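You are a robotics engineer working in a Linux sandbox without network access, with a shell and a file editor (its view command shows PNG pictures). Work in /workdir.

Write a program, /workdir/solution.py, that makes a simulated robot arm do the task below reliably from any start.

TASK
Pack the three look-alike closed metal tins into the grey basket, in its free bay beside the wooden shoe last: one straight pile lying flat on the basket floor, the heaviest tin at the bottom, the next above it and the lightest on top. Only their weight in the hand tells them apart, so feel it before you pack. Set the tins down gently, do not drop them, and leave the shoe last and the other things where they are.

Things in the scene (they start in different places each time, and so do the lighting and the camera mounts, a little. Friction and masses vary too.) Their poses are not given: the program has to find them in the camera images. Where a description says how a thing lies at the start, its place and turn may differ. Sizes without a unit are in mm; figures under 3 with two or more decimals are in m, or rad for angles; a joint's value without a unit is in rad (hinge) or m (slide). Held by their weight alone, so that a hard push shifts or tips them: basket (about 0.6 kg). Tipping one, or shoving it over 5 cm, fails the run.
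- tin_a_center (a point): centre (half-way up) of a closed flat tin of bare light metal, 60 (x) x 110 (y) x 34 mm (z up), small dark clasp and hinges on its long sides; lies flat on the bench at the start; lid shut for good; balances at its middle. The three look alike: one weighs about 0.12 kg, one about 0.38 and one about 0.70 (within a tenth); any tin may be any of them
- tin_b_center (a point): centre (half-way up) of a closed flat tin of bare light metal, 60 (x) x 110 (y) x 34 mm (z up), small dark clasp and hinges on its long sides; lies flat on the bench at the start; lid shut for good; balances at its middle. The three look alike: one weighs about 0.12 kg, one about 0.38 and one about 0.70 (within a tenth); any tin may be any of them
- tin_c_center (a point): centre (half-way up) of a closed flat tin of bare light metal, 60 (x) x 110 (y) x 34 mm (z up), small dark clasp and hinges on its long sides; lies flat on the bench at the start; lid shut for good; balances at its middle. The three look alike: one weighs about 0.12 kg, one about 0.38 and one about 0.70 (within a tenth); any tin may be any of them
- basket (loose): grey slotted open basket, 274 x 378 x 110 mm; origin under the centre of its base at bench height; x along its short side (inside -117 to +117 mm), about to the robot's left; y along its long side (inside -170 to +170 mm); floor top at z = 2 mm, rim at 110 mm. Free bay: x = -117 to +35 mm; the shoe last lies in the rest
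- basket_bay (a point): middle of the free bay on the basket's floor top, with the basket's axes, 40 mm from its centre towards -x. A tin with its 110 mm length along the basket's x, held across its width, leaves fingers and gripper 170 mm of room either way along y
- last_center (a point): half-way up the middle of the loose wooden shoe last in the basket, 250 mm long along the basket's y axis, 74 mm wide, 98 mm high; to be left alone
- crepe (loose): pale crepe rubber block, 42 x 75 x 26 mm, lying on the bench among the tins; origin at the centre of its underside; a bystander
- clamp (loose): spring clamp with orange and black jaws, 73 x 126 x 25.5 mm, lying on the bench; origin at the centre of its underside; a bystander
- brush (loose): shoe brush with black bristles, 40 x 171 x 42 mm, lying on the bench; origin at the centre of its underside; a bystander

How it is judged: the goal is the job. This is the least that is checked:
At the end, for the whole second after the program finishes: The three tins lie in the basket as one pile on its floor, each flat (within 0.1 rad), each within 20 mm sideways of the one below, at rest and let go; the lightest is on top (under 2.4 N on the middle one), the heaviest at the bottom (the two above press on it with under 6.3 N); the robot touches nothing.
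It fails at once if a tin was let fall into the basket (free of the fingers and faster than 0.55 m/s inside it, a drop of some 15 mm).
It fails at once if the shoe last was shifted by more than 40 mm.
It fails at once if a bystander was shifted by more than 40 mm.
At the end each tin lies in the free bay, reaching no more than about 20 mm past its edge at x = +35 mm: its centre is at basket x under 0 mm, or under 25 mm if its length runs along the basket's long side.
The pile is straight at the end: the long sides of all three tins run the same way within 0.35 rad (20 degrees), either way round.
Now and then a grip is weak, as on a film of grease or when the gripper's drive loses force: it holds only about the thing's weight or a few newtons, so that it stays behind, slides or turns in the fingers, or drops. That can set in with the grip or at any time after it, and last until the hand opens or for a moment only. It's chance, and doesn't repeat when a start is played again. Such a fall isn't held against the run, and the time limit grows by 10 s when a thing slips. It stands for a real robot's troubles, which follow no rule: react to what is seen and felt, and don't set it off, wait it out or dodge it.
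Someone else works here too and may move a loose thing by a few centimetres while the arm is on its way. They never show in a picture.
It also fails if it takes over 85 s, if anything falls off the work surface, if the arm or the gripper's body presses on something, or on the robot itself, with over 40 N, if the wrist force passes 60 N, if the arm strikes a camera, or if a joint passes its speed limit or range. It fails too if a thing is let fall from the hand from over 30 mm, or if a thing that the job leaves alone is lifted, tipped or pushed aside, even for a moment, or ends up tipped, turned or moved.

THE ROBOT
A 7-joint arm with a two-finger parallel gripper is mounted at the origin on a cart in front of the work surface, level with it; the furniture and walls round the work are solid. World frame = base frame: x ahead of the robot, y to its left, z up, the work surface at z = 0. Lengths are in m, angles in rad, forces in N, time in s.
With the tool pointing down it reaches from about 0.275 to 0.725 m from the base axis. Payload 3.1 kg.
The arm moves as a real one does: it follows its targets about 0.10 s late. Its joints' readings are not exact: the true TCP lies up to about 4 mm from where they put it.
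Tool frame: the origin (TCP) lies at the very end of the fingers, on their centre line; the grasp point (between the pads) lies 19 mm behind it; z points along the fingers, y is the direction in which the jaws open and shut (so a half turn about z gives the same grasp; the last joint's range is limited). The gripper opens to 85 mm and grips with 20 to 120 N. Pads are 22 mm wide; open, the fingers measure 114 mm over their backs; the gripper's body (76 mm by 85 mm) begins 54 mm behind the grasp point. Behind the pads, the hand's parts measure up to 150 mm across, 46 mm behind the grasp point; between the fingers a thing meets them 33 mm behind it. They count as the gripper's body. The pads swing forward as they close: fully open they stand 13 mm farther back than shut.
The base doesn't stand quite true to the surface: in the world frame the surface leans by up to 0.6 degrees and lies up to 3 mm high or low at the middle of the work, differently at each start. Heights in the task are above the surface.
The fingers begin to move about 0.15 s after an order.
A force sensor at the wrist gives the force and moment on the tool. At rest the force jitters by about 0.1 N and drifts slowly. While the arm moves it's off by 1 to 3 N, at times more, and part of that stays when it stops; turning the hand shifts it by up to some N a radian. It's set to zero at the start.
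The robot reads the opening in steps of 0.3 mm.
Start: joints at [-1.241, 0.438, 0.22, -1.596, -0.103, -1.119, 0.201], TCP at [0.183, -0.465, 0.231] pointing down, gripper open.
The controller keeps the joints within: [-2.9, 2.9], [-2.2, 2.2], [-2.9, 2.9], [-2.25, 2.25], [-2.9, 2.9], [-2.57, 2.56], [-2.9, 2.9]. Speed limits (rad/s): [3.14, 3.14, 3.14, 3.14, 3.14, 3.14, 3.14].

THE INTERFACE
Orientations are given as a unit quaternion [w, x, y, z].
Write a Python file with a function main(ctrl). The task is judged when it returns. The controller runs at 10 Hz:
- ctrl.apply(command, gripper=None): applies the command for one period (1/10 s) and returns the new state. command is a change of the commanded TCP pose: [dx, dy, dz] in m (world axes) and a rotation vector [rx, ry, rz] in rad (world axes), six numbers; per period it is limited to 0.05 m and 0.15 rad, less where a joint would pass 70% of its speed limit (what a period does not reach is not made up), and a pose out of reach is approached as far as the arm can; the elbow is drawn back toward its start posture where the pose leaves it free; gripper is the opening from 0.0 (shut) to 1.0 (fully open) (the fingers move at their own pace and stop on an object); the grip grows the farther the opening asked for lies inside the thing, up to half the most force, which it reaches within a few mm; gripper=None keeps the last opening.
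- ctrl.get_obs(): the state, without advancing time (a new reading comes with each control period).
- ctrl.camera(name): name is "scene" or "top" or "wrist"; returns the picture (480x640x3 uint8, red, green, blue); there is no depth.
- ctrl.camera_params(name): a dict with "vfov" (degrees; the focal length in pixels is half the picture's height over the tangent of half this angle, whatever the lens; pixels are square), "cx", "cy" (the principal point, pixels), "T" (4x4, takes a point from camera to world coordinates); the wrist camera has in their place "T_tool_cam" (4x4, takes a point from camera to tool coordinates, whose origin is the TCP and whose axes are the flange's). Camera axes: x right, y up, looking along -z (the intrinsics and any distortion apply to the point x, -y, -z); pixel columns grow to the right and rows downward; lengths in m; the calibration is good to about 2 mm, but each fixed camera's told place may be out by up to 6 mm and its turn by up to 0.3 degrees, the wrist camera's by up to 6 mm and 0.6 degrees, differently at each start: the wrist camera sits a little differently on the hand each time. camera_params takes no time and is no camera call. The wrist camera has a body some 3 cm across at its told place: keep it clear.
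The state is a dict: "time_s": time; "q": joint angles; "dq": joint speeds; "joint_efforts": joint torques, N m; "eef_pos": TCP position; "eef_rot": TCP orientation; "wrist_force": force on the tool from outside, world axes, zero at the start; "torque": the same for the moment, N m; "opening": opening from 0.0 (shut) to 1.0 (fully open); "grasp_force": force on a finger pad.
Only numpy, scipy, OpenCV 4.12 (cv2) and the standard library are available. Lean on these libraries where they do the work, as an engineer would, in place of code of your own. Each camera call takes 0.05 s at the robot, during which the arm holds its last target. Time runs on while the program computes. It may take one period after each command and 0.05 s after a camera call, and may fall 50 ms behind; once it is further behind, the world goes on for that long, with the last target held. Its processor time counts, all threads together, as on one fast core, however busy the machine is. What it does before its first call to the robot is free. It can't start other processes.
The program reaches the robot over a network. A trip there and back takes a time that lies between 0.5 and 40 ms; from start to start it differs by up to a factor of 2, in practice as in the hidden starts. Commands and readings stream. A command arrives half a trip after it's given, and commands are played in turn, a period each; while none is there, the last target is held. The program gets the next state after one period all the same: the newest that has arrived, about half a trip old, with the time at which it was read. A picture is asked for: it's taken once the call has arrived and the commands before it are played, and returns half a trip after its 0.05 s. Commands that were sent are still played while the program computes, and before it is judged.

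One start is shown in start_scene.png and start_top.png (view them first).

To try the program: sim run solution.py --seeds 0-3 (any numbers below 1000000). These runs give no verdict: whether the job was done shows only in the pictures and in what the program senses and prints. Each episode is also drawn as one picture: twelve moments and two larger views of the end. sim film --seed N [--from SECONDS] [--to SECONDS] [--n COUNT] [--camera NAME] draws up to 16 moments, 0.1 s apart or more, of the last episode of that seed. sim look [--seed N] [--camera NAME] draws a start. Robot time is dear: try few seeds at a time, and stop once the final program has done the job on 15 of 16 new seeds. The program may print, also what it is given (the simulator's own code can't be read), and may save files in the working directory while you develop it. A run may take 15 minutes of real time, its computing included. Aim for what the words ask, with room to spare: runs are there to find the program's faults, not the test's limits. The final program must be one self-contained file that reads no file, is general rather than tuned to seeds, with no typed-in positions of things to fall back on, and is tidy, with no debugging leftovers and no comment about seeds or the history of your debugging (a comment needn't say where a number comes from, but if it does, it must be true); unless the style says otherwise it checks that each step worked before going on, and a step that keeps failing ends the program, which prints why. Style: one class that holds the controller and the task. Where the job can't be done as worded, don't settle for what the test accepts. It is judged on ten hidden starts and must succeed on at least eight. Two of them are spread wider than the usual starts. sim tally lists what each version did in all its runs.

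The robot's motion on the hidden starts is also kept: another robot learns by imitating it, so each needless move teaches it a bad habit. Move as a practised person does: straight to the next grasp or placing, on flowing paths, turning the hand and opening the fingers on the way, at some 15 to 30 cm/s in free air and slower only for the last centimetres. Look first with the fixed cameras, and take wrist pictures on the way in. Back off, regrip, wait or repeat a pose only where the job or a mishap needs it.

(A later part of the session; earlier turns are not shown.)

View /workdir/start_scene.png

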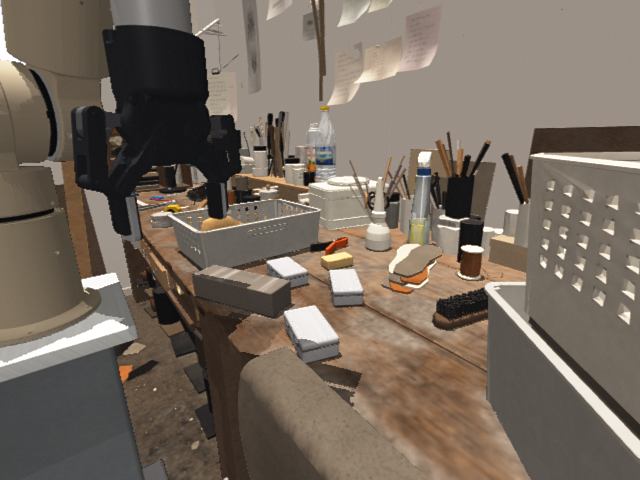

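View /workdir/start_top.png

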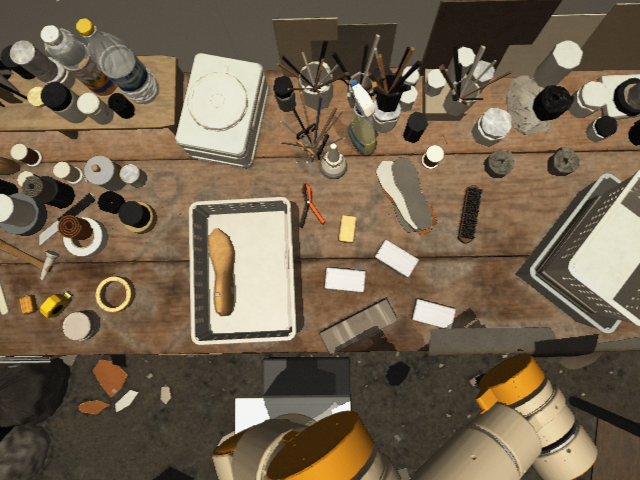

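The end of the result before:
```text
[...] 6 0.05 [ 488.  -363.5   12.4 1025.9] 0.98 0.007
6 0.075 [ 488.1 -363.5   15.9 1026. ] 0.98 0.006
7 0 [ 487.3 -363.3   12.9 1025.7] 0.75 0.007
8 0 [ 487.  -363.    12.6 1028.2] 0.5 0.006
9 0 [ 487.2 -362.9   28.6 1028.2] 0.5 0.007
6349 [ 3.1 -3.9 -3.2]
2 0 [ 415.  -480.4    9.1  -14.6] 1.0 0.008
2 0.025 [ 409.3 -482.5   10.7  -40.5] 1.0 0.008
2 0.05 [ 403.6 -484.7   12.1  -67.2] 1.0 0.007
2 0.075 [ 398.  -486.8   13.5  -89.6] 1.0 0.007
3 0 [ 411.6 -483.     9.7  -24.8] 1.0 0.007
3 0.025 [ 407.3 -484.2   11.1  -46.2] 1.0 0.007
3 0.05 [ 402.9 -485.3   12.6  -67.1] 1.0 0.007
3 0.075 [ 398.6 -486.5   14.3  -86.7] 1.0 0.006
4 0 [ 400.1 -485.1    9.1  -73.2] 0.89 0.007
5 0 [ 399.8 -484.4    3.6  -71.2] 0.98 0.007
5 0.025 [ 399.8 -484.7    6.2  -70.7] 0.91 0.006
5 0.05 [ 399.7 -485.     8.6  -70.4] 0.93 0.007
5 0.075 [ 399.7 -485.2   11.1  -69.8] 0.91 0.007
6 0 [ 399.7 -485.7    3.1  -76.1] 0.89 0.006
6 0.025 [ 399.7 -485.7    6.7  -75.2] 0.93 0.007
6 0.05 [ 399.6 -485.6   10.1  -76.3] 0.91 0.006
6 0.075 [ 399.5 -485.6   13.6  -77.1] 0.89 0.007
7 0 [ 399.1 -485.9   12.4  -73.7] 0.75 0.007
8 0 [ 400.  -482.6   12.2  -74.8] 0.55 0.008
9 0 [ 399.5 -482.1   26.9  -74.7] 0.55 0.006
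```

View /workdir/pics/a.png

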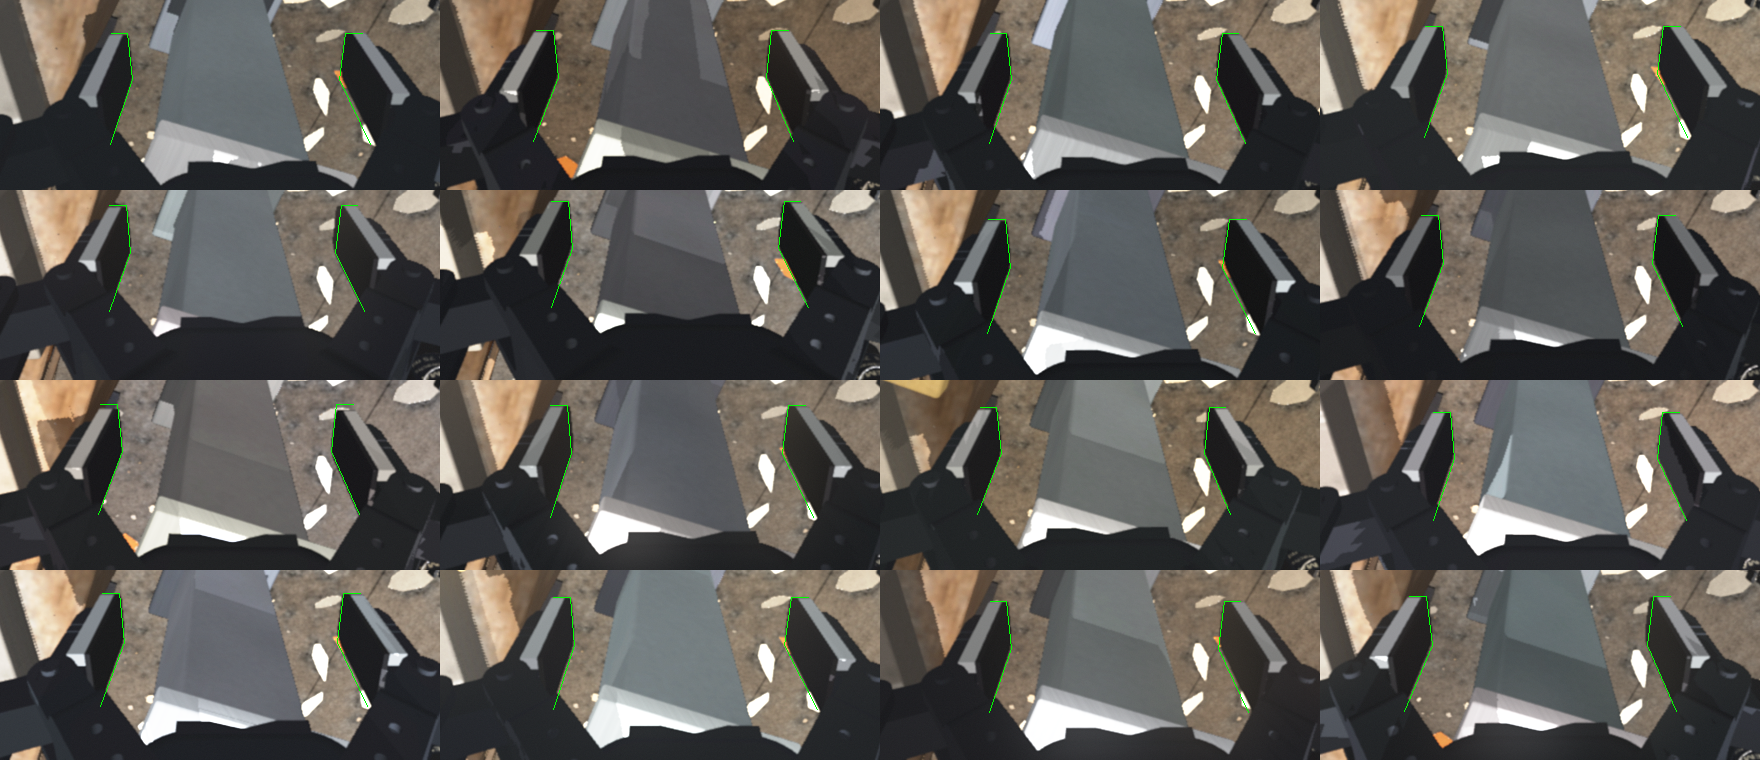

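```bash
cd /workdir; cat > solution.py <<'E'
"""Weigh three look-alike tins in the hand and pile them in the basket, heaviest first.

A pose is (x, y, z, yaw, pitch, roll) in the world frame. A tin's frame lies at its centre with
x along its length. The hand frame lies at the TCP with x towards the wrist camera, y along the
jaws and z up the arm, so an upright hand has no pitch or roll.
"""
import itertools
from collections import deque
from types import SimpleNamespace

import cv2
import numpy as np
from scipy.optimize import least_squares
from scipy.spatial.transform import Rotation

# Things
TIN = np.array([0.110, 0.060, 0.034])
TIN_SEEN = np.array([0.109, 0.059, 0.032])  # its rounded edges trim the outline
RANK_NAMES = ("heaviest", "middle", "lightest")
RANK_LIMITS = np.array([5.15, 2.35])  # N, between the ranks
RIM = np.array([0.274, 0.378, 0.0])
RIM_Z = 0.110
FLOOR_Z = 0.002
BAY_X = -0.040
BAY_LOW, BAY_HIGH = np.array([-0.119, -0.170]), np.array([0.037, 0.170])
WORK_LOW, WORK_HIGH = np.array([0.27, -0.66]), np.array([0.80, 0.55])

# Robot
PERIOD = 0.1
START_TCP = np.array([0.183, -0.465, 0.231])
TOOL_IN_HAND = np.diag([1.0, -1.0, -1.0, 1.0])
FULL_OPENING = 0.085
REACH = 0.715
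TWIST_RANGE = (-2.45, 2.8)  # hand yaw less its bearing from the base, within the last joint's range
PICTURE_AGE = 0.058  # s by which a picture precedes the reading that follows it
PAD_EDGE = np.array([[0.0095, 0.050, 0.013], [0.0095, 0.0430, 0.013],
                     [-0.0125, 0.0430, 0.013], [-0.0125, 0.0430, 0.045]])
PAD_OUTLINE = np.vstack([PAD_EDGE, PAD_EDGE * [1, -1, 1]])
PAD_SIDES = [(0, 1), (1, 2), (2, 3), (5, 4), (6, 5), (7, 6)]
HAND_PARTS = (  # centre and size: fingers, linkage, body, wrist, camera
    ((0, 0, 0.035), (0.024, 0.104, 0.055)), ((0, 0, 0.095), (0.036, 0.146, 0.060)),
    ((0, 0, 0.110), (0.076, 0.085, 0.074)), ((0, 0, 0.190), (0.080, 0.080, 0.090)),
    ((0.084, 0.006, 0.142), (0.030, 0.030, 0.030)))

# Motion
SPEED, RISE_SPEED, TURN_SPEED, RAMP = 0.28, 0.20, 1.0, 0.5
OVER_BENCH, OVER_RIM, LOOK_HEIGHT = 0.07, 0.14, 0.21
HOVER = 0.06  # above a grasp or a placing, where the last picture is taken
GRASP_DEPTH = 0.012  # of the TCP below the tin's centre
JAW_ROOM = 0.015
WEIGH_LIFT = 0.016
TOUCH_SPEED = 0.010
BUMP_FORCE = 15.0
MAX_MISHAPS = 6

UP = np.array([0, 0, 1.0, 0, 0, 0])
CORNERS = np.array(list(itertools.product((-0.5, 0.5), repeat=3)))


# ---------------------------------------------------------------- geometry

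def wrap(angle, period=2 * np.pi):
    return (angle + period / 2) % period - period / 2


def matrix(pose):
    m = np.eye(4)
    m[:3, :3] = Rotation.from_euler("ZYX", pose[3:]).as_matrix()
    m[:3, 3] = pose[:3]
    return m


def as_pose(m):
    return np.r_[m[:3, 3], Rotation.from_matrix(m[:3, :3]).as_euler("ZYX")]


def compose(a, b):
    return as_pose(matrix(a) @ matrix(b))


def inverse(pose):
    return as_pose(np.linalg.inv(matrix(pose)))


def transform(pose, points):
    m = matrix(pose)
    return points @ m[:3, :3].T + m[:3, 3]


def box(pose, size=TIN_SEEN):
    return transform(pose, CORNERS * size)


def half_turn(pose):
    return compose(pose, [0, 0, 0, np.pi, 0, 0])


def distance(a, b):
    return float(np.linalg.norm(a[:2] - b[:2]))


def tilt(pose):
    return float(np.arccos(np.cos(pose[4]) * np.cos(pose[5])))


def hand_pose(obs):
    tool = np.eye(4)
    tool[:3, :3] = Rotation.from_quat(obs["eef_rot"], scalar_first=True).as_matrix()
    tool[:3, 3] = obs["eef_pos"]
    return as_pose(tool @ TOOL_IN_HAND)


def twist(pose):
    return wrap(pose[3] - np.arctan2(pose[1], pose[0]))


def unwound(pose):
    """The same pose with its yaw as the last joint has to reach it."""
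    return np.r_[pose[:3], np.arctan2(pose[1], pose[0]) + twist(pose), pose[4:]]


def stroke(delta, start, speed):
    """A straight change of pose with smooth speed ramps. Overlapping strokes add up to a curve."""
    cruise = max(np.linalg.norm(delta[:3]) / speed, np.abs(delta[3:]).max() / TURN_SPEED)
    ramp = min(RAMP, max(np.sqrt(cruise * RAMP), 0.15))
    return SimpleNamespace(delta=delta, start=start, ramp=ramp, length=max(cruise, ramp) + ramp)


def progress(move, times):
    """The part of a stroke's change that is done at each of the times."""
    def ramp_integral(t):
        u = np.clip(t, 0, move.ramp)
        return (u - np.sin(np.pi * u / move.ramp) * move.ramp / np.pi) / 2 + np.maximum(t - u, 0)

    t, cruise = np.asarray(times) - move.start, move.length - move.ramp
    return np.multiply.outer((ramp_integral(t) - ramp_integral(t - cruise)) / cruise, move.delta)


# ---------------------------------------------------------------- pictures

def make_view(image, params, world_from_camera):
    """A picture with its projection and its blue-to-red ratio, which shadows leave unchanged."""
    f = image.shape[0] / 2 / np.tan(np.radians(params["vfov"]) / 2)
    lens = np.array([[f, 0, params["cx"]], [0, f, params["cy"]], [0, 0, 1]])
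    rgb = image.astype(np.float32) + 2
    return SimpleNamespace(
        rgb=rgb, blue=cv2.GaussianBlur(rgb[..., 2] / rgb[..., 0], (3, 3), 0),
        projection=lens @ np.diag([1.0, -1, -1]) @ np.linalg.inv(world_from_camera)[:3])


def project(view, points):
    h = points @ view.projection[:, :3].T + view.projection[:, 3]
    return h[:, :2] / np.maximum(h[:, 2:], 1e-3)


def silhouette(view, solids, grow=0):
    """The pixels covered by convex solids, each given by its corners."""
    mask = np.zeros(view.blue.shape, np.uint8)
    for corners in solids:
        hull = cv2.convexHull(project(view, corners).round().astype(np.int32))
        cv2.fillConvexPoly(mask, hull, 1)
        if grow:
            cv2.polylines(mask, [hull], True, 1, 2 * grow)
    return mask > 0


def plan_view(view, field, z, low, high, cell):
    """The field resampled on a level grid at height z; columns run along x and rows along y."""
    grid = np.array([[cell, 0, low[0]], [0, cell, low[1]], [0, 0, z], [0, 0, 1]])
    size = np.ceil((high - low) / cell).astype(int)
    return cv2.warpPerspective(field, view.projection @ grid, tuple(size), borderMode=cv2.BORDER_REPLICATE,
                               flags=cv2.INTER_LINEAR | cv2.WARP_INVERSE_MAP)


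def find_rectangles(view, field, size, z, low, high, yaws, count):
    """Poses of the level rectangles at height z that stand out most from their surroundings."""
    cell, band = size[0] / 45 + 0.001, 0.018
    n = int((np.hypot(*size[:2]) / 2 + band) / cell) + 1
    plan = plan_view(view, field, z, low - n * cell, high + n * cell, cell)
    x, y = np.meshgrid(*[np.arange(-n, n + 1) * cell] * 2)
    scores = []
    for yaw in yaws:
        c, s = np.cos(yaw), np.sin(yaw)
        out = np.maximum(np.abs(c * x + s * y) - size[0] / 2, np.abs(c * y - s * x) - size[1] / 2)
        inner, outer = (out < 0) & (out > -1.5 * band), (out > 0) & (out < band)
        kernel = (inner / inner.sum() - outer / outer.sum()).astype(np.float32)
        scores.append(cv2.matchTemplate(plan, kernel, cv2.TM_CCORR))
    best, turn = np.max(scores, 0), np.argmax(scores, 0)
    poses = []
    for _ in range(count):
        row, col = np.unravel_index(best.argmax(), best.shape)
        poses.append(np.r_[low + cell * np.array([col, row]), z, yaws[turn[row, col]], 0, 0])
        cv2.circle(best, (int(col), int(row)), int(0.7 * size[1] / cell), -1e3, -1)
    return poses


def fit_outline(view, field, model, guess, slack, reaches, contrast, sides=None):
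    """Pull the outline of model(parameters) onto the edges where the field falls off.

    slack is how far each parameter may be off (0 fixes it), reaches the search ranges in pixels.
    NaN in the field marks hidden pixels. Returns the parameters and the share of the visible
    outline that lies on an edge.
    """
    free = np.flatnonzero(slack)
    scale = np.diag(slack)[:, free]
    change = np.zeros(len(free))
    for reach in reaches:
        pixels = project(view, model(guess + scale @ change))
        if sides is None:
            hull = cv2.convexHull(pixels.astype(np.float32), returnPoints=False).ravel()
            pairs = np.c_[hull, np.roll(hull, -1)]
        else:
            pairs = np.array(sides)
        lengths = np.linalg.norm(pixels[pairs[:, 1]] - pixels[pairs[:, 0]], axis=1)
        counts = np.minimum(lengths / max(lengths.sum() / 110, 2), 60).astype(int)
        if counts.sum() < 8:
            return guess, 0.0
        i, j = np.repeat(pairs, counts, axis=0).T
        t = np.concatenate([np.linspace(0.08, 0.92, n) for n in counts])[:, None]
        along = pixels[j] - pixels[i]
        normal = along[:, ::-1] * [1, -1] / np.linalg.norm(along, axis=1)[:, None]
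        steps = np.arange(-reach - 2, reach + 2.1, 0.5)
        lines = (pixels[i] + t * along)[:, None] + steps[:, None] * normal[:, None]
        profile = cv2.remap(field, lines.astype(np.float32), None, cv2.INTER_LINEAR, borderValue=np.nan)
        visible = np.isfinite(profile[:, len(steps) // 2])
        fall = cv2.blur(np.nan_to_num(profile[:, :-6] - profile[:, 6:]), (5, 1))
        found = visible & (fall.max(1) > contrast)
        edge = lines[np.arange(len(i)), fall.argmax(1) + 3]
        if found.sum() < 8:
            return guess, 0.0

        def miss(d):
            p = project(view, model(guess + scale @ d))
            return ((p[i] + t * (p[j] - p[i]) - edge) * normal).sum(1)[found]

        change = least_squares(lambda d: np.r_[miss(d), d], change, loss="cauchy",
                               f_scale=max(1, reach / 4), max_nfev=8).x
    return guess + scale @ change, float((np.abs(miss(change)) < 2.5).sum() / visible.sum())


def colour_of(view, corners):
    return float(np.median(view.blue[silhouette(view, [corners])]))


def likeness(view, tin_blue):
    """1 at the tins' colour, falling to 0 at the bench's; the grey basket lies at about 0.6."""
    like = np.clip(1 - np.abs(view.blue - tin_blue) / 0.15, 0, 1)
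    like[view.rgb[..., 2] > 254] = 1  # glare on the bare metal has no colour left
    return like


def tin_cover(like):
    """1 on tins, 0 elsewhere and one half where hidden."""
    return np.nan_to_num(np.clip((like - 0.65) / 0.2, 0, 1), nan=0.5)


class TinPacker:
    """Holds the controller, what is known of the scene, and the steps of the job."""

    def __init__(self, ctrl):
        self.ctrl = ctrl
        self.obs = ctrl.get_obs()
        self.command = np.r_[START_TCP, hand_pose(self.obs)[3], 0, 0]
        self.goal = self.command.copy()  # where the strokes under way will end
        self.strokes = []
        self.clock = 0.0
        self.jaws = FULL_OPENING
        self.lifts = deque([0.0], maxlen=7)  # latest upward forces on the tool
        self.mount_error = np.zeros(3)
        self.tin_blue = {}  # the tins' colour in each camera
        self.basket = None  # pose of the rim, as the top camera sees it
        self.tins = []  # still to be packed
        self.pile = []  # poses, from the bottom up
        self.held = None  # pose of the gripped tin in the hand frame
        self.mishaps = 0

    # ------------------------------------------------------------ the job

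    def run(self):
        self.survey()
        while self.tins:
            tin = self.next_tin()
            trouble = self.pick(tin) or self.weigh(tin)
            if not trouble:
                trouble = self.pack(tin) if tin.rank == len(self.pile) else self.put_back(tin)
            if trouble:
                self.recover(tin, trouble)
        self.travel(np.r_[self.goal[:2], max(self.goal[2], OVER_RIM + 0.03), self.goal[3], 0, 0])
        self.play()
        print("Done: the three tins are piled in the basket.")

    def next_tin(self):
        """The tin that belongs on the pile next or, while that is unknown, the nearest unweighed."""
        due = [t for t in self.tins if t.rank == len(self.pile)]
        unweighed = [t for t in self.tins if t.rank is None]
        return min(due or unweighed or self.tins, key=lambda t: distance(t.pose, self.goal))

    # Each step below returns None when it has worked, and otherwise what went wrong.

    def pick(self, tin):
        grasp = self.plan_grasp(tin)
        for _ in range(3):
            self.travel(grasp + HOVER * UP)
            self.play(lead=0.8)
            self.jaws = self.width(tin) + JAW_ROOM
            self.play(lead=0.25)
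            view = self.look("wrist")
            if not self.locate(view, tin):
                return "the tin is not where it was"
            grasp = self.plan_grasp(tin, view)
            if distance(grasp, self.goal) < 0.018 and abs(grasp[3] - self.goal[3]) < 0.15:
                break
        else:
            return "the tin's place is unclear"
        self.shift(grasp + (self.goal[2] - grasp[2]) * UP)
        self.shift(grasp, speed=0.12, delay=0.1)
        if not self.play(guarded=True):
            return "the fingers struck something"
        self.tick()
        self.jaws = self.width(tin) - 0.014
        self.tick()
        self.tick()
        self.tare = np.mean(list(self.lifts)[-3:])
        for _ in range(8):
            self.tick()
            if self.obs["grasp_force"] > 30:
                break
        self.tick()
        if abs(self.opening() - self.width(tin)) > 0.006:
            return "the fingers did not close on the tin"
        self.held = compose(inverse(hand_pose(self.obs)), tin.pose)
        if abs(self.held[3]) > np.pi / 2:
            self.held = half_turn(self.held)
        self.held[[1, 3, 5]] = 0
        return None

    def weigh(self, tin):
        if tin.rank is not None:
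            return None
        self.shift(self.goal + WEIGH_LIFT * UP, speed=0.05)
        if not self.play():
            return "the tin stayed behind"
        for _ in range(4):
            self.tick()
        weight = self.tare - np.mean(list(self.lifts)[-3:])
        before = self.held
        if not self.check_hold(self.look("wrist")):
            return "the tin stayed behind"
        sunk = box(before)[:, 2].min() - box(self.held)[:, 2].min()
        if sunk > WEIGH_LIFT / 2 or weight < 0.4:
            return "the tin slid in the fingers"
        rank = int((weight < RANK_LIMITS).sum())
        print(f"A tin weighs {weight:.1f} N: the {RANK_NAMES[rank]}.")
        if rank < len(self.pile) or any(t.rank == rank for t in self.tins):
            for other in self.tins:
                other.rank = None
            return self.put_back(tin) or "two tins felt alike"
        tin.rank = rank
        return None

    def put_back(self, tin):
        return self.set_down(tin.pose, 0.003)

    def pack(self, tin):
        for _ in range(3):
            self.follow_basket()
            target = self.pile_top()
            entry = self.hand_for(target)
            entry[2] = max(OVER_RIM + 0.02, self.goal[2])
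            self.travel(entry)
            if not self.play(lead=0.25):
                return "the tin fell"
            moved = self.follow_basket()
            view = self.look("wrist")
            if not self.check_hold(view):
                return "the tin fell"
            if not moved:
                break
        else:
            return "the basket's place is unclear"
        target = self.aim(view)
        if abs(self.held[4]) > 0.3:
            return self.regrip(tin)
        trouble = self.set_down(target, 0.004 if self.pile else 0.007)
        if trouble:
            return trouble
        tin.pose = self.released
        self.shift(self.goal + (max(OVER_RIM, tin.pose[2] + 0.075) - self.goal[2]) * UP)
        self.play(lead=0.45)
        pose, quality = self.fit_tin(self.look("wrist"), tin.pose, levels=len(self.pile) + 1)
        if quality < 0.6 or distance(pose, target) > 0.014:
            return "the tin is not on the pile"
        self.add_to_pile(tin, np.r_[pose[:2], tin.pose[2], pose[3:]])
        return None

    def add_to_pile(self, tin, pose):
        self.pile.append(pose)
        self.tins = [t for t in self.tins if t is not tin]

    def regrip(self, tin):
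        """Lay a tin that sits askew in the fingers where it first lay, to take it afresh."""
        tin.pose = tin.home.copy()
        self.travel(self.hand_for(tin.pose, 0.6) + HOVER * UP)
        if not self.play(lead=0.25):
            return "the tin fell"
        return self.set_down(tin.pose, 0.007, 0.6) or "the tin had turned in the fingers"

    def set_down(self, target, margin, lean=0.2):
        """Lower the tin to just above the target, creep on until it bears, and let go."""
        if self.goal[2] - self.hand_for(target, lean)[2] > 0.05:
            above = self.hand_for(target, lean) + 0.035 * UP
            self.shift(above + (self.goal[2] - above[2]) * UP)
            self.shift(above, delay=0.1 if distance(above, self.command) < 0.03 else 0.3)
            if not self.play(lead=0.3, guarded=True) or not self.check_hold(self.look("wrist")):
                return "the tin fell or caught on something"
        self.shift(self.hand_for(target, lean) + margin * UP, speed=0.08)
        borne = not self.play(lead=0.15, guarded=True)
        hanging = np.median(self.lifts)
        deepest = self.goal[2] - margin - 0.008
        while not borne and self.holding() and self.command[2] > deepest:
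            self.goal[2] -= TOUCH_SPEED * PERIOD
            self.tick()
            borne = self.lifts[-1] > max(hanging + 3.5, self.tare + 1.0)
        if not self.holding():
            return "the tin fell"
        if not borne:
            # A weak grip lets the tin ride up the fingers with next to no force.
            before = self.held[2]
            if not self.check_hold(self.look("wrist")):
                return "the tin fell"
            if self.held[2] < before + 0.002:
                raise RuntimeError("the tin found nothing to rest on")
        hand = hand_pose(self.obs)
        self.released = np.r_[compose(hand, self.held)[:4], 0, 0]
        self.strokes, self.goal = [], np.r_[self.command[:2], hand[2], self.command[3:]]
        self.let_go()
        return None

    def let_go(self):
        self.held = None
        self.jaws = TIN[1] + JAW_ROOM
        for _ in range(10):
            self.tick()
            if self.opening() > self.jaws - 0.008:
                return
        raise RuntimeError("the fingers do not open")

    def recover(self, tin, trouble):
        """Back off after a mishap and find out where the tin lies now."""
        self.mishaps += 1
        print(f"Mishap: {trouble}.")
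        if self.mishaps > MAX_MISHAPS:
            raise RuntimeError(f"too many mishaps, the last one: {trouble}")
        self.brake()
        if self.holding():
            raise RuntimeError("still holding")
        self.let_go()
        spot = self.goal.copy()
        for _ in range(3):
            self.travel(np.r_[spot[:2], LOOK_HEIGHT, spot[3], 0, 0])
            self.play()
            self.follow_basket()
            pose = self.find_stray(self.look("wrist"), tin)
            if pose is not None:
                break
            pose = self.find_stray(self.look("top"), tin)
            spot[:2] = tin.home[:2] if pose is None else pose[:2]
        else:
            raise RuntimeError("a tin is nowhere to be seen")
        tin.pose = pose

    # ------------------------------------------------------------ planning

    def width(self, tin):
        return TIN[1]

    def pile_top(self):
        """The pose in which the next tin should lie."""
        if self.pile:
            return np.r_[self.pile[-1][:2], self.pile[-1][2] + TIN[2], self.pile[-1][3], 0, 0]
        spots = [compose(self.basket, [BAY_X, y, FLOOR_Z + TIN[2] / 2 - RIM_Z, np.pi, 0, 0])
                 for y in (0, 0.02, -0.02, 0.04, -0.04, 0.06, -0.06)]
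        return min(spots, key=lambda p: max(np.hypot(*p[:2]), REACH - 0.06))

    def hand_for(self, target, lean=0.2):
        """The hand pose that rests the held tin on the target, as level as the hand may lean."""
        pitch = np.clip(-self.held[4], -lean, lean) if abs(self.held[4]) > 0.05 else 0.0
        hands = [unwound(np.r_[target[:3], target[3] + turn, pitch, 0]) for turn in (0, np.pi)]
        hand = min(hands, key=lambda h: abs(h[3] - self.goal[3]) + 10 * self.overtwist(h))
        tin = compose(hand, self.held)
        hand[:2] += target[:2] - tin[:2]
        hand[2] += target[2] - TIN[2] / 2 - box(tin, TIN)[:, 2].min()
        return hand

    @staticmethod
    def overtwist(hand):
        return not TWIST_RANGE[0] < twist(hand) < TWIST_RANGE[1]

    def in_basket(self, pose):
        return bool((np.abs(compose(inverse(self.basket), pose)[:2]) < RIM[:2] / 2).all())

    def basket_room(self, hand):
        """The least gap between the hand and the basket's walls or the shoe last."""
        points = np.vstack([np.add(centre, CORNERS * size) for centre, size in HAND_PARTS])
        points = transform(compose(inverse(self.basket), hand), points)
        xy = points[points[:, 2] < 0.006, :2]
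        if not len(xy):
            return 1.0
        if self.in_basket(hand):
            return float(np.minimum(xy - BAY_LOW, BAY_HIGH - xy).min())
        return float((np.abs(xy) - RIM[:2] / 2).max(1).min())

    def plan_grasp(self, tin, view=None):
        """A grasp across the tin, at its middle unless something is in the way."""
        ways = [unwound(tin.pose), unwound(half_turn(tin.pose))]
        packing_yaw = unwound(self.pile_top())[3]
        way = min(ways, key=lambda w: abs(w[3] - self.goal[3]) + 0.9 * abs(w[3] - packing_yaw)
                  + 10 * self.overtwist(w))
        clutter = None if view is None else self.clutter(view)
        best, best_cost = None, np.inf
        for roll, along in itertools.product((0, 0.08, -0.08), (0, 0.008, -0.008, 0.016, -0.016, 0.024, -0.024)):
            hand = unwound(compose(way, [along, 0, -GRASP_DEPTH, 0, 0, roll]))
            cost = (abs(along) + 0.3 * abs(roll) + 8 * max(0.006 - self.basket_room(hand), 0)
                    + 3 * max(np.hypot(*hand[:2]) - REACH, 0))
            if clutter is not None and cost < best_cost:
                cost += 0.2 * self.finger_clutter(view, clutter, hand)
            if cost < best_cost:
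                best, best_cost = hand, cost
            if best_cost < 0.008:
                break
        return best

    def finger_clutter(self, view, clutter, hand):
        """The share of the two fingers' footprints that other things take up."""
        x, y = np.meshgrid(np.linspace(-0.014, 0.014, 8), np.linspace(0.036, 0.056, 6))
        spots = np.c_[x.ravel(), y.ravel(), np.full(x.size, 0.02)]
        pixels = project(view, transform(hand, np.vstack([spots, spots * [1, -1, 1]])))
        return float(cv2.remap(clutter, pixels[None].astype(np.float32), None, cv2.INTER_NEAREST).mean())

    # ------------------------------------------------------------ seeing

    def look(self, name):
        before = self.obs
        image = self.ctrl.camera(name)
        params = self.ctrl.camera_params(name)
        self.obs = self.ctrl.get_obs()
        if name != "wrist":
            view = make_view(image, params, params["T"])
        else:
            hand = hand_pose(self.obs)
            step = hand - hand_pose(before)
            step[3:] = wrap(step[3:])
            hand -= step * PICTURE_AGE / max(self.obs["time_s"] - before["time_s"], PICTURE_AGE)
            mount = TOOL_IN_HAND @ params["T_tool_cam"]
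            mount[:3, 3] += self.mount_error
            view = make_view(image, params, matrix(hand) @ mount)
            view.hand = hand
        view.name = name
        return view

    def survey(self):
        """Find the basket and the tins from above, and true up the wrist camera on the fingertips."""
        wrist = self.look("wrist")
        error, quality = fit_outline(
            wrist, np.clip(wrist.blue, 0.7, 1.0), lambda e: transform(wrist.hand, PAD_OUTLINE - e),
            np.zeros(3), [0.005] * 3, (20, 8, 3), 0.05, PAD_SIDES)
        if quality > 0.4 and np.abs(error).max() < 0.01:
            self.mount_error = error
        top = self.look("top")
        self.basket, quality = self.find_basket(top, np.array([0.35, -0.1]), np.array([0.78, 0.5]),
                                                np.pi / 2 + np.linspace(-0.6, 0.6, 17))
        if quality < 0.5:
            raise RuntimeError("the basket is not to be seen")
        grey = colour_of(top, box(self.pile_top()))
        field = np.clip(top.blue / grey, 0.8, 1.05)
        fits = [fit_outline(top, top.blue, box, pose - TIN[2] / 2 * UP, [0.01, 0.01, 0, 0.2, 0, 0], (4, 2), 0.08)
                for pose in find_rectangles(top, field, TIN, TIN[2], WORK_LOW, np.array([WORK_HIGH[0], 0.25]),
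                                            np.arange(16) * np.pi / 16, 5)]
        for pose, quality in fits:
            if quality > 0.65 and colour_of(top, box(pose)) > grey and len(self.tins) < 3:
                self.tins.append(SimpleNamespace(pose=pose, home=pose.copy(), rank=None))
        if len(self.tins) < 3:
            raise RuntimeError(f"only {len(self.tins)} of the three tins are to be seen")
        self.tin_blue["top"] = np.median([colour_of(top, box(t.pose)) for t in self.tins])

    @staticmethod
    def find_basket(view, low, high, yaws):
        field = np.clip(view.blue, 0.6, 0.95)
        fits = [fit_outline(view, field, lambda p: box(p, RIM)[::2], pose, [0.02, 0.02, 0, 0.1, 0, 0], (5, 2), 0.06)
                for pose in find_rectangles(view, field, RIM, RIM_Z, low, high, yaws, 2)]
        return max(fits, key=lambda fit: fit[1])

    def follow_basket(self):
        """If the top camera shows that the basket was moved, move the pile with it and say so."""
        view = self.look("top")
        pose, quality = self.find_basket(view, self.basket[:2] - 0.06, self.basket[:2] + 0.06,
                                         self.basket[3] + np.linspace(-0.24, 0.24, 7))
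        if quality < 0.35 or (distance(pose, self.basket) < 0.006 and abs(pose[3] - self.basket[3]) < 0.03):
            return False
        print(f"The basket has moved by {1000 * distance(pose, self.basket):.0f} mm.")
        change = compose(pose, inverse(self.basket))
        self.pile = [compose(change, p) for p in self.pile]
        self.basket = pose
        return True

    def tin_field(self, view):
        """How tin-like each pixel is; NaN where the hand or a held tin hides the scene."""
        like = likeness(view, self.tin_blue[view.name])
        if view.name == "wrist":
            like[self.hand_mask(view)] = np.nan
            if self.held is not None:
                like[silhouette(view, [box(compose(view.hand, self.held))], grow=5)] = np.nan
        return like

    def hand_mask(self, view):
        half = self.opening() / 2
        parts = [((0, side * (half + 0.008), 0.03), (0.024, 0.018, 0.046)) for side in (-1, 1)]
        parts += [((0, side * (half + 0.022), 0.07), (0.040, 0.060, 0.045)) for side in (-1, 1)]
        parts += [((0, 0, 0.085), (0.070, 0.10, 0.03))]
        return silhouette(view, [transform(view.hand, np.add(c, CORNERS * s)) for c, s in parts], grow=3)

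    def fit_tin(self, view, guess, levels=1, slack=(0.01, 0.01, 0.004, 0.1, 0, 0), field=None):
        """Refine the pose of a tin, or of the top one in a straight pile of so many levels."""
        size = TIN_SEEN + (levels - 1) * TIN[2] * UP[:3]
        corners = CORNERS * size - (levels - 1) * TIN[2] / 2 * UP[:3]
        field = self.tin_field(view) if field is None else field
        return fit_outline(view, field, lambda p: transform(p, corners), guess, slack, (20, 7, 3), 0.17)

    def locate(self, view, tin):
        """Update a tin's pose from a close wrist picture, also if it was moved a little."""
        if "wrist" not in self.tin_blue:
            near = view.blue[silhouette(view, [box(tin.pose, TIN + 0.06)]) & (view.rgb[..., 1] > 55)
                             & (view.rgb[..., 2] < 250) & ~self.hand_mask(view)]
            self.tin_blue["wrist"] = np.median(near[near > np.percentile(near, 95) - 0.05])
        field = self.tin_field(view)
        lean = 0.15 if tilt(tin.pose) > 0.01 else 0
        slack = (0.01, 0.01, 0.01, 0.1, lean, lean)
        pose, quality = self.fit_tin(view, tin.pose, slack=slack, field=field)
        if quality < 0.8:
            others = [t.pose for t in self.tins if t is not tin] + self.pile
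            for guess in find_rectangles(view, tin_cover(field), TIN, tin.pose[2] + TIN[2] / 2, tin.pose[:2] - 0.07,
                                         tin.pose[:2] + 0.07, tin.pose[3] + np.linspace(-0.8, 0.8, 9), 2):
                if all(distance(guess, p) > 0.035 for p in others):
                    fit = self.fit_tin(view, guess - TIN[2] / 2 * UP, field=field)
                    pose, quality = max((pose, quality), fit, key=lambda f: f[1])
        if quality < 0.6:
            return False
        tin.pose = pose
        return True

    def clutter(self, view):
        """1 where something other than the bench shows: a tin, or anything black, yellow or orange."""
        red, green, blue = cv2.split(cv2.blur(view.rgb, (5, 5)))
        yellow = (green - blue > 0.68 * (red - blue)) & (view.blue < 0.7)
        metal = view.blue > self.tin_blue["wrist"] - 0.035
        return ((yellow | metal | (view.blue < 0.25)) & ~self.hand_mask(view)).astype(np.float32)

    def check_hold(self, view):
        """See how the tin sits in the fingers; False if they no longer hold it."""
        if not self.holding():
            return False
        field = likeness(view, self.tin_blue["wrist"])
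        field[silhouette(view, [transform(view.hand, np.add((0, 0, 0.085), CORNERS * (0.07, 0.1, 0.03)))], 3)] = np.nan

        def fit(guess):
            return fit_outline(view, field, lambda p: box(compose(view.hand, p)), guess,
                               (0.005, 0.002, 0.01, 0.02, 0.1, 0), (14, 6, 3), 0.17)

        pose, quality = fit(self.held)
        if quality < 0.6:
            guesses = [self.held + [0, 0, -sunk, 0, pitch, 0] for sunk in (0, 0.015) for pitch in (-0.6, -0.3, 0.3, 0.6)]
            pose, quality = max([(pose, quality)] + [fit(g) for g in guesses], key=lambda f: f[1])
        if quality > 0.4:
            self.held = pose
        return True

    def aim(self, view):
        """The pose for the held tin, trued up on the pile below or, for the first, on the near rim."""
        target = self.pile_top()
        if self.pile:
            pose, quality = self.fit_tin(view, self.pile[-1], len(self.pile), (0.006, 0.006, 0, 0, 0, 0))
            if quality > 0.6:
                target[:2] = pose[:2]
            return target
        rim = np.array([[-RIM[0] / 2, 0.13, 0], [-RIM[0] / 2, -0.13, 0]])
        field = np.clip(view.blue / self.tin_blue["wrist"], 0.7, 0.93)
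        field[np.isnan(self.tin_field(view))] = np.nan
        error, quality = fit_outline(view, field, lambda e: transform(compose(self.basket, e), rim), np.zeros(6),
                                     (0.01, 0, 0, 0.02, 0, 0), (30, 8, 3), 0.04, [(0, 1)])
        if quality > 0.6:
            target = compose(compose(self.basket, error), compose(inverse(self.basket), target))
        return target

    def find_stray(self, view, tin):
        return None

    # ------------------------------------------------------------ moving

    def opening(self):
        return self.obs["opening"] * FULL_OPENING

    def holding(self):
        return self.held is not None and self.opening() > self.jaws + 0.006

    def tick(self):
        """Command one period of the strokes under way."""
        self.clock += PERIOD
        self.strokes = [s for s in self.strokes if s.start + s.length > self.clock]
        pose = self.goal + sum(progress(s, self.clock) - s.delta for s in self.strokes)
        turn = Rotation.from_matrix(matrix(pose)[:3, :3] @ matrix(self.command)[:3, :3].T)
        self.obs = self.ctrl.apply(np.r_[pose[:3] - self.command[:3], turn.as_rotvec()],
                                   gripper=min(self.jaws / FULL_OPENING, 1.0))
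        self.command = pose
        self.lifts.append(self.obs["wrist_force"][2])

    def play(self, lead=0.0, guarded=False):
        """Run the strokes until lead seconds remain; False if the tin is lost or the hand bumps."""
        while any(s.start + s.length - self.clock > lead + 1e-6 for s in self.strokes):
            self.tick()
            if self.held is not None and not self.holding():
                return False
            if guarded and self.lifts[-1] - np.median(self.lifts) > BUMP_FORCE / 2:
                self.strokes, self.goal = [], self.command.copy()
                self.goal[2] = hand_pose(self.obs)[2]
                return False
        return True

    def shift(self, pose, speed=RISE_SPEED, delay=0.0):
        """Add a straight stroke to the pose."""
        if np.abs(pose - self.goal).max() > 1e-5:
            self.strokes.append(stroke(pose - self.goal, self.clock + delay, speed))
            self.goal = pose.copy()

    def brake(self):
        ahead = self.goal + sum(progress(s, self.clock + PERIOD) - s.delta for s in self.strokes)
        self.strokes, step = [], ahead - self.command
        for share in (0.6, 0.25):
            self.goal = self.command + share * step
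            self.tick()

    def travel(self, pose):
        """Go up, across and down in one arc, overlapping the three as far as there is room."""
        origin = self.goal
        if distance(pose, origin) < 0.004 and abs(pose[3] - origin[3]) < 0.1:
            self.shift(pose)
            return
        across = stroke((pose - origin) * (1 - UP), 0.0, SPEED)
        times = np.linspace(0, across.length, 40)
        path = origin + progress(across, times)
        outside = (np.abs(transform(inverse(self.basket), path[:, :3])[:, :2]) - RIM[:2] / 2).max(1)
        needed = np.where(outside < 0.07, OVER_RIM, OVER_BENCH)
        gone, to_go = (np.linalg.norm((path - end) * [1, 1, 0, 0.06, 0.06, 0.06], axis=1) for end in (origin, pose))
        top = max(needed.max() + 0.02, origin[2], pose[2])
        up, down = stroke((top - origin[2]) * UP, 0.0, RISE_SPEED), stroke((pose[2] - top) * UP, 0.0, RISE_SPEED)
        rising = origin[2] + sum(progress(s, self.clock)[2] - s.delta[2] for s in self.strokes)
        for wait in np.arange(0, up.length + 0.05, 0.05):
            if ((rising + progress(up, times + wait)[:, 2] >= needed) | (gone < 0.004)).all():
                break
        for sink in np.arange(max(across.length + 0.1 - down.length, 0), across.length + 0.15, 0.05):
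            if ((top + progress(down, times - sink)[:, 2] >= needed) | (to_go < 0.008)).all():
                break
        up.start, across.start, down.start = self.clock, self.clock + wait, self.clock + wait + sink
        self.strokes += [s for s in (up, across, down) if np.abs(s.delta).max() > 1e-5]
        self.goal = pose.copy()


def main(ctrl):
    cv2.setNumThreads(1)
    try:
        TinPacker(ctrl).run()
    except RuntimeError as error:
        print(f"Stopped: {error}.")
E
cat > devtail.py <<'E'

# ---------------- dev logging
import pickle, traceback
np.set_printoptions(precision=1,suppress=True,linewidth=200)
class Dev(TinPacker):
    def __init__(s,c):
        s.log=[]; s.pics=[]; s.tag=''; super().__init__(c)
    def say(s,*a): print('  [%.1f]'%s.obs['time_s'],*a)
    def tick(s):
        inject(s)
        super().tick(); s.log.append(dict(s.obs,cmd=s.command.copy(),tag=s.tag,jaws=s.jaws,held=None if s.held is None else s.held.copy()))
        if s.held is not None and s.obs['grasp_force']<45 and s.log[-2]['grasp_force']>=45: s.say('GRIP FORCE DROP',s.obs['grasp_force'],s.tag)
    def look(s,n):
        v=super().look(n)
        s.pics.append(dict(n=n,im=(v.rgb-2).astype(np.uint8),P=v.projection,hand=getattr(v,'hand',None),tag=s.tag,t=s.obs['time_s'],obs=s.obs,held=None if s.held is None else s.held.copy(),
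            tins=[t.pose.copy() for t in s.tins],pile=[p.copy() for p in s.pile],basket=s.basket,tin_blue=dict(s.tin_blue),jaws=s.jaws))
        return v
    def locate(s,v,t):
        a=t.pose.copy(); r=super().locate(v,t)
        if VERB or not r or distance(a,t.pose)>.018: s.say('locate',r,'d',(t.pose-a)*1e3,'z %.1f'%(t.pose[2]*1e3),'camz %.3f'%v.hand[2],'blue %.2f'%s.tin_blue['wrist'])
        return r
    def check_hold(s,v):
        a=s.held.copy(); r=super().check_hold(v)
        if VERB or abs(a[2]-s.held[2])>.003 or abs(a[4]-s.held[4])>.06: s.say('hold',r,s.held*1e3,'was',a[[0,2,4]]*1e3)
        return r
    def aim(s,v):
        t=super().aim(v); d=t-s.pile_top(); d[3]=wrap(d[3])
        if VERB or np.abs(d[:2]).max()>.006: s.say('aim',d[:4]*1e3)
        return t
    def plan_grasp(s,t,v=None):
        g=super().plan_grasp(t,v); r=compose(inverse(t.pose),g)
        if v is not None and (abs(r[0])>.001 or tilt(g)>.01): s.say('grasp shifted',r*1e3,'room %.1f'%(s.basket_room(g)*1e3))
        return g
    def set_down(s,t,*a,**k):
        n=len(s.log); r=super().set_down(t,*a,**k)
        if not r: s.say('set down dz %.1f'%((s.released[2]-t[2])*1e3),'peak %.0f'%max(o['wrist_force'][2] for o in s.log[n:]))
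        return r
    def add_to_pile(s,t,p):
        s.say('piled, in basket',compose(inverse(s.basket),p)[:4]*1e3); super().add_to_pile(t,p)
def _wrap(name):
    f=getattr(Dev,name)
    def g(s,*a,**k):
        old=s.tag; s.tag=name
        try: return f(s,*a,**k)
        finally: s.tag=old
    setattr(Dev,name,g)
for _n in ('pick','weigh','pack','put_back','recover','set_down'): _wrap(_n)
VERB=False
def inject(s): pass
def main(ctrl):
    cv2.setNumThreads(1)
    d=Dev(ctrl)
    try: d.run()
    except Exception: print(traceback.format_exc()[-700:])
    key=int(d.pics[1]['im'][::4,::4].sum())%100000
    print('key',key,'mount',d.mount_error*1e3)
    pickle.dump((d.log,d.pics),open('data/r_%d.pkl'%key,'wb'))
E
(cat solution.py devtail.py; echo VERB=True) > dev.py; sim run dev.py --seeds 0-2
```

```text
seed 0: ran (36.2 s, 0.25 s of it while the program computed)
  peaks (forces smoothed over 0.04 s; joint_speed as a share of its limit): {'wrist_N': 20.34, 'joint_speed': 0.42}
  printed:
      [1.8] locate True d [ 1.4  2.6  1.5 13.3  0.   0. ] z 18.5 camz 0.087 blue 1.06
      [4.7] hold True [ -1.9   0.3   8.1   0.1 -20.6   0. ] was [-0.4 12.4 -0.2]
    A tin weighs 7.3 N: the heaviest.
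      [7.4] hold True [-1.7  0.1  8.5  3.7  0.2  0. ] was [ -1.9   8.1 -20.6]
      [7.4] aim [0. 0. 0. 0.]
      [8.4] hold True [ -1.6   0.2   8.4  -0.5 -18.3   0. ] was [-1.7  8.5  0.2]
      [10.3] set down dz 0.9 peak 13
      [11.0] piled, in basket [ -40.8   -1.   -90.1 3140.3]
      [12.9] locate True d [-1.   5.   1.2  5.2  0.   0. ] z 18.2 camz 0.078 blue 1.06
      [15.8] hold True [-0.2  0.6 10.5  4.8 -4.8  0. ] was [-0.8 11.1  1.4]
    A tin weighs 1.3 N: the lightest.
      [17.1] set down dz -0.8 peak 21
      [18.8] locate True d [-2.2  5.8  1.4 11.5  0.   0. ] z 18.4 camz 0.082 blue 1.06
      [21.6] hold True [ -1.4   0.5   9.8   6.5 -15.3   0. ] was [-1.3 11.5  1.9]
    A tin weighs 3.7 N: the middle.
      [23.8] hold True [ -4.7   0.7  14.8   1.7 116.2   0. ] was [ -1.4   9.8 -15.3]
      [23.8] aim [ 1.8 -0.1  0.   0. ]
      [24.6] hold True [ -4.3   0.5  15.9   5.8 128.6   0. ] was [ -4.7  14.8 116.2]
      [25.6] set down dz 11.3 peak 16
      [26.2] piled, in basket [  -42.5    -3.1   -44.8 -3131.6]
      [28.0] locate True d [ 1.5  0.3 -1.9  1.2  0.   0. ] z 16.3 camz 0.087 blue 1.06
      [30.3] GRIP FORCE DROP 12.488366179168224 pack
      [31.5] hold True [-3.7  0.7 12.3  1.8 75.2  0. ] was [-0.8 11.2  1.4]
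      [31.5] aim [ 0.5 -0.4  0.   0. ]
      [32.1] hold True [ -1.1   0.4  17.2   2.  200.8   0. ] was [-3.7 12.3 75.2]
      [33.5] set down dz 6.0 peak 19
      [34.2] piled, in basket [  -47.7    -5.4    -4.9 -3126.4]
    Done: the three tins are piled in the basket.
    key 95805 mount [ 2.1  2.4 -2.7]
seed 1: ran (35.25 s, 1.12 s of it while the program computed)
  peaks (forces smoothed over 0.04 s; joint_speed as a share of its limit): {'wrist_N': 17.08, 'joint_speed': 0.37}
  printed:
      [1.8] locate True d [ 4.9 -6.5 -1.3  2.6  0.   0. ] z 15.7 camz 0.081 blue 0.98
      [4.8] hold True [ 0.3  0.2 12.5  1.4 30.8  0. ] was [-0.2 11.2  1.2]
    A tin weighs 6.7 N: the heaviest.
      [8.1] hold True [ 0.7 -0.  13.1  6.1 31.4  0. ] was [ 0.3 12.5 30.8]
      [8.1] aim [0. 0. 0. 0.]
      [9.1] hold True [ 0.7 -0.1 12.9  7.  27.2  0. ] was [ 0.7 13.1 31.4]
      [11.2] set down dz -0.6 peak 14
      [12.1] piled, in basket [  -38.9    -0.9   -91.6 -3135.6]
      [14.5] locate True d [ 6.2 -1.1 -2.5  6.7  0.   0. ] z 14.5 camz 0.079 blue 0.98
      [17.5] hold True [-0.   0.3 10.  -1.9 -2.6  0. ] was [-0.8 10.9  2. ]
    A tin weighs 3.9 N: the middle.
      [19.8] hold True [ 0.7  0.  11.7  5.5 27.1  0. ] was [-0.  10.  -2.6]
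      [19.8] aim [ 0.5 -0.3  0.   0. ]
      [20.9] hold True [ 1.8  0.4 13.3 -4.7 76.5  0. ] was [ 0.7 11.7 27.1]
      [22.3] set down dz 5.0 peak 11
      [22.9] piled, in basket [  -39.4    -1.9   -52.6 -3129.1]
      [25.4] locate True d [ 9.2 -2.  -0.5 12.8  0.   0. ] z 16.5 camz 0.078 blue 0.98
      [28.4] hold True [ 1.3  0.  11.5  2.9 23.9  0. ] was [-0.5 12.3 -0.1]
    A tin weighs 1.5 N: the lightest.
      [30.7] hold True [12.3 -0.2 12.4  9.4 99.   0. ] was [ 1.3 11.5 23.9]
      [30.7] aim [0. 0. 0. 0.]
      [31.5] hold True [15.5  0.1 11.4  2.2 33.2  0. ] was [12.3 12.4 99. ]
      [33.7] hold True [21.5  0.1 11.5  1.6 54.8  0. ] was [15.5 11.4 33.2]
     self.pack(tin) if tin.rank == len(self.pile) else self.put_back(tin)
                  ~~~~~~~~~^^^^^
      File "/workdir/dev.py", line 816, in g
        try: return f(s,*a,**k)
                    ~^^^^^^^^^^
      File "/workdir/dev.py", line 384, in pack
        trouble = self.set_down(target, 0.004 if self.pile else 0.007)
      File "/workdir/dev.py", line 816, in g
        try: return f(s,*a,**k)
                    ~^^^^^^^^^^
      File "/workdir/dev.py", line 807, in set_down
        n=len(s.log); r=super().set_down(t,*a,**k)
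                        ~~~~~~~~~~~~~~~~^^^^^^^^^^
      File "/workdir/dev.py", line 432, in set_down
        raise RuntimeError("the tin found nothing to rest on")
    RuntimeError: the tin found nothing to rest on
    
    key 34884 mount [ 0.9 -3.7 -1.1]
seed 2: ran (26.92 s, 0.08 s of it while the program computed)
  peaks (forces smoothed over 0.04 s; joint_speed as a share of its limit): {'wrist_N': 18.43, 'joint_speed': 0.42}
  printed:
      [2.2] locate True d [-0.7  2.5 -1.9  2.5  0.   0. ] z 15.1 camz 0.080 blue 1.00
      [5.2] hold True [ -1.9   0.1   8.6  -7.1 -26.2   0. ] was [-0.5 12.7  0.1]
    A tin weighs 4.2 N: the middle.
      [7.0] set down dz -4.0 peak 17
      [8.5] locate True d [-2.5  4.  -2.4  5.6  0.   0. ] z 14.6 camz 0.083 blue 1.00
      [11.5] hold True [ -2.1  -0.    8.5  -5.  -19.8   0. ] was [-0.9 11.2  1.1]
    A tin weighs 1.2 N: the lightest.
      [13.1] set down dz -2.8 peak 13
      [14.6] locate True d [-2.1  2.6 -0.7  5.1  0.   0. ] z 16.3 camz 0.087 blue 1.00
      [17.5] hold True [ -1.1  -0.    8.5  -5.8 -17.2   0. ] was [ 0.3 11.4 -0.2]
    A tin weighs 7.0 N: the heaviest.
      [19.3] hold True [ -3.6  -0.1  14.9  -3.4 160.2   0. ] was [ -1.1   8.5 -17.2]
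      [19.3] aim [0. 0. 0. 0.]
      [20.4] hold True [ -4.4  -0.1  13.5  -6.  117.1   0. ] was [ -3.6  14.9 160.2]
      [21.6] set down dz 7.7 peak 15
    Mishap: the tin is not on the pile.
    Traceback (most recent call last):
      File "/workdir/dev.py", line 825, in main
        try: d.run()
             ~~~~~^^
      File "/workdir/dev.py", line 287, in run
        self.recover(tin, trouble)
        ~~~~~~~~~~~~^^^^^^^^^^^^^^
      File "/workdir/dev.py", line 816, in g
        try: return f(s,*a,**k)
                    ~^^^^^^^^^^
      File "/workdir/dev.py", line 469, in recover
        raise RuntimeError("a tin is nowhere to be seen")
    RuntimeError: a tin is nowhere to be seen
    
    key 53353 mount [3.4 0.9 0.3]
seed 0 drawn, picture: /workdir/pics/film_21_0.png
seed 1 drawn, picture: /workdir/pics/film_21_1.png
seed 2 drawn, picture: /workdir/pics/film_21_2.png
3 run
```

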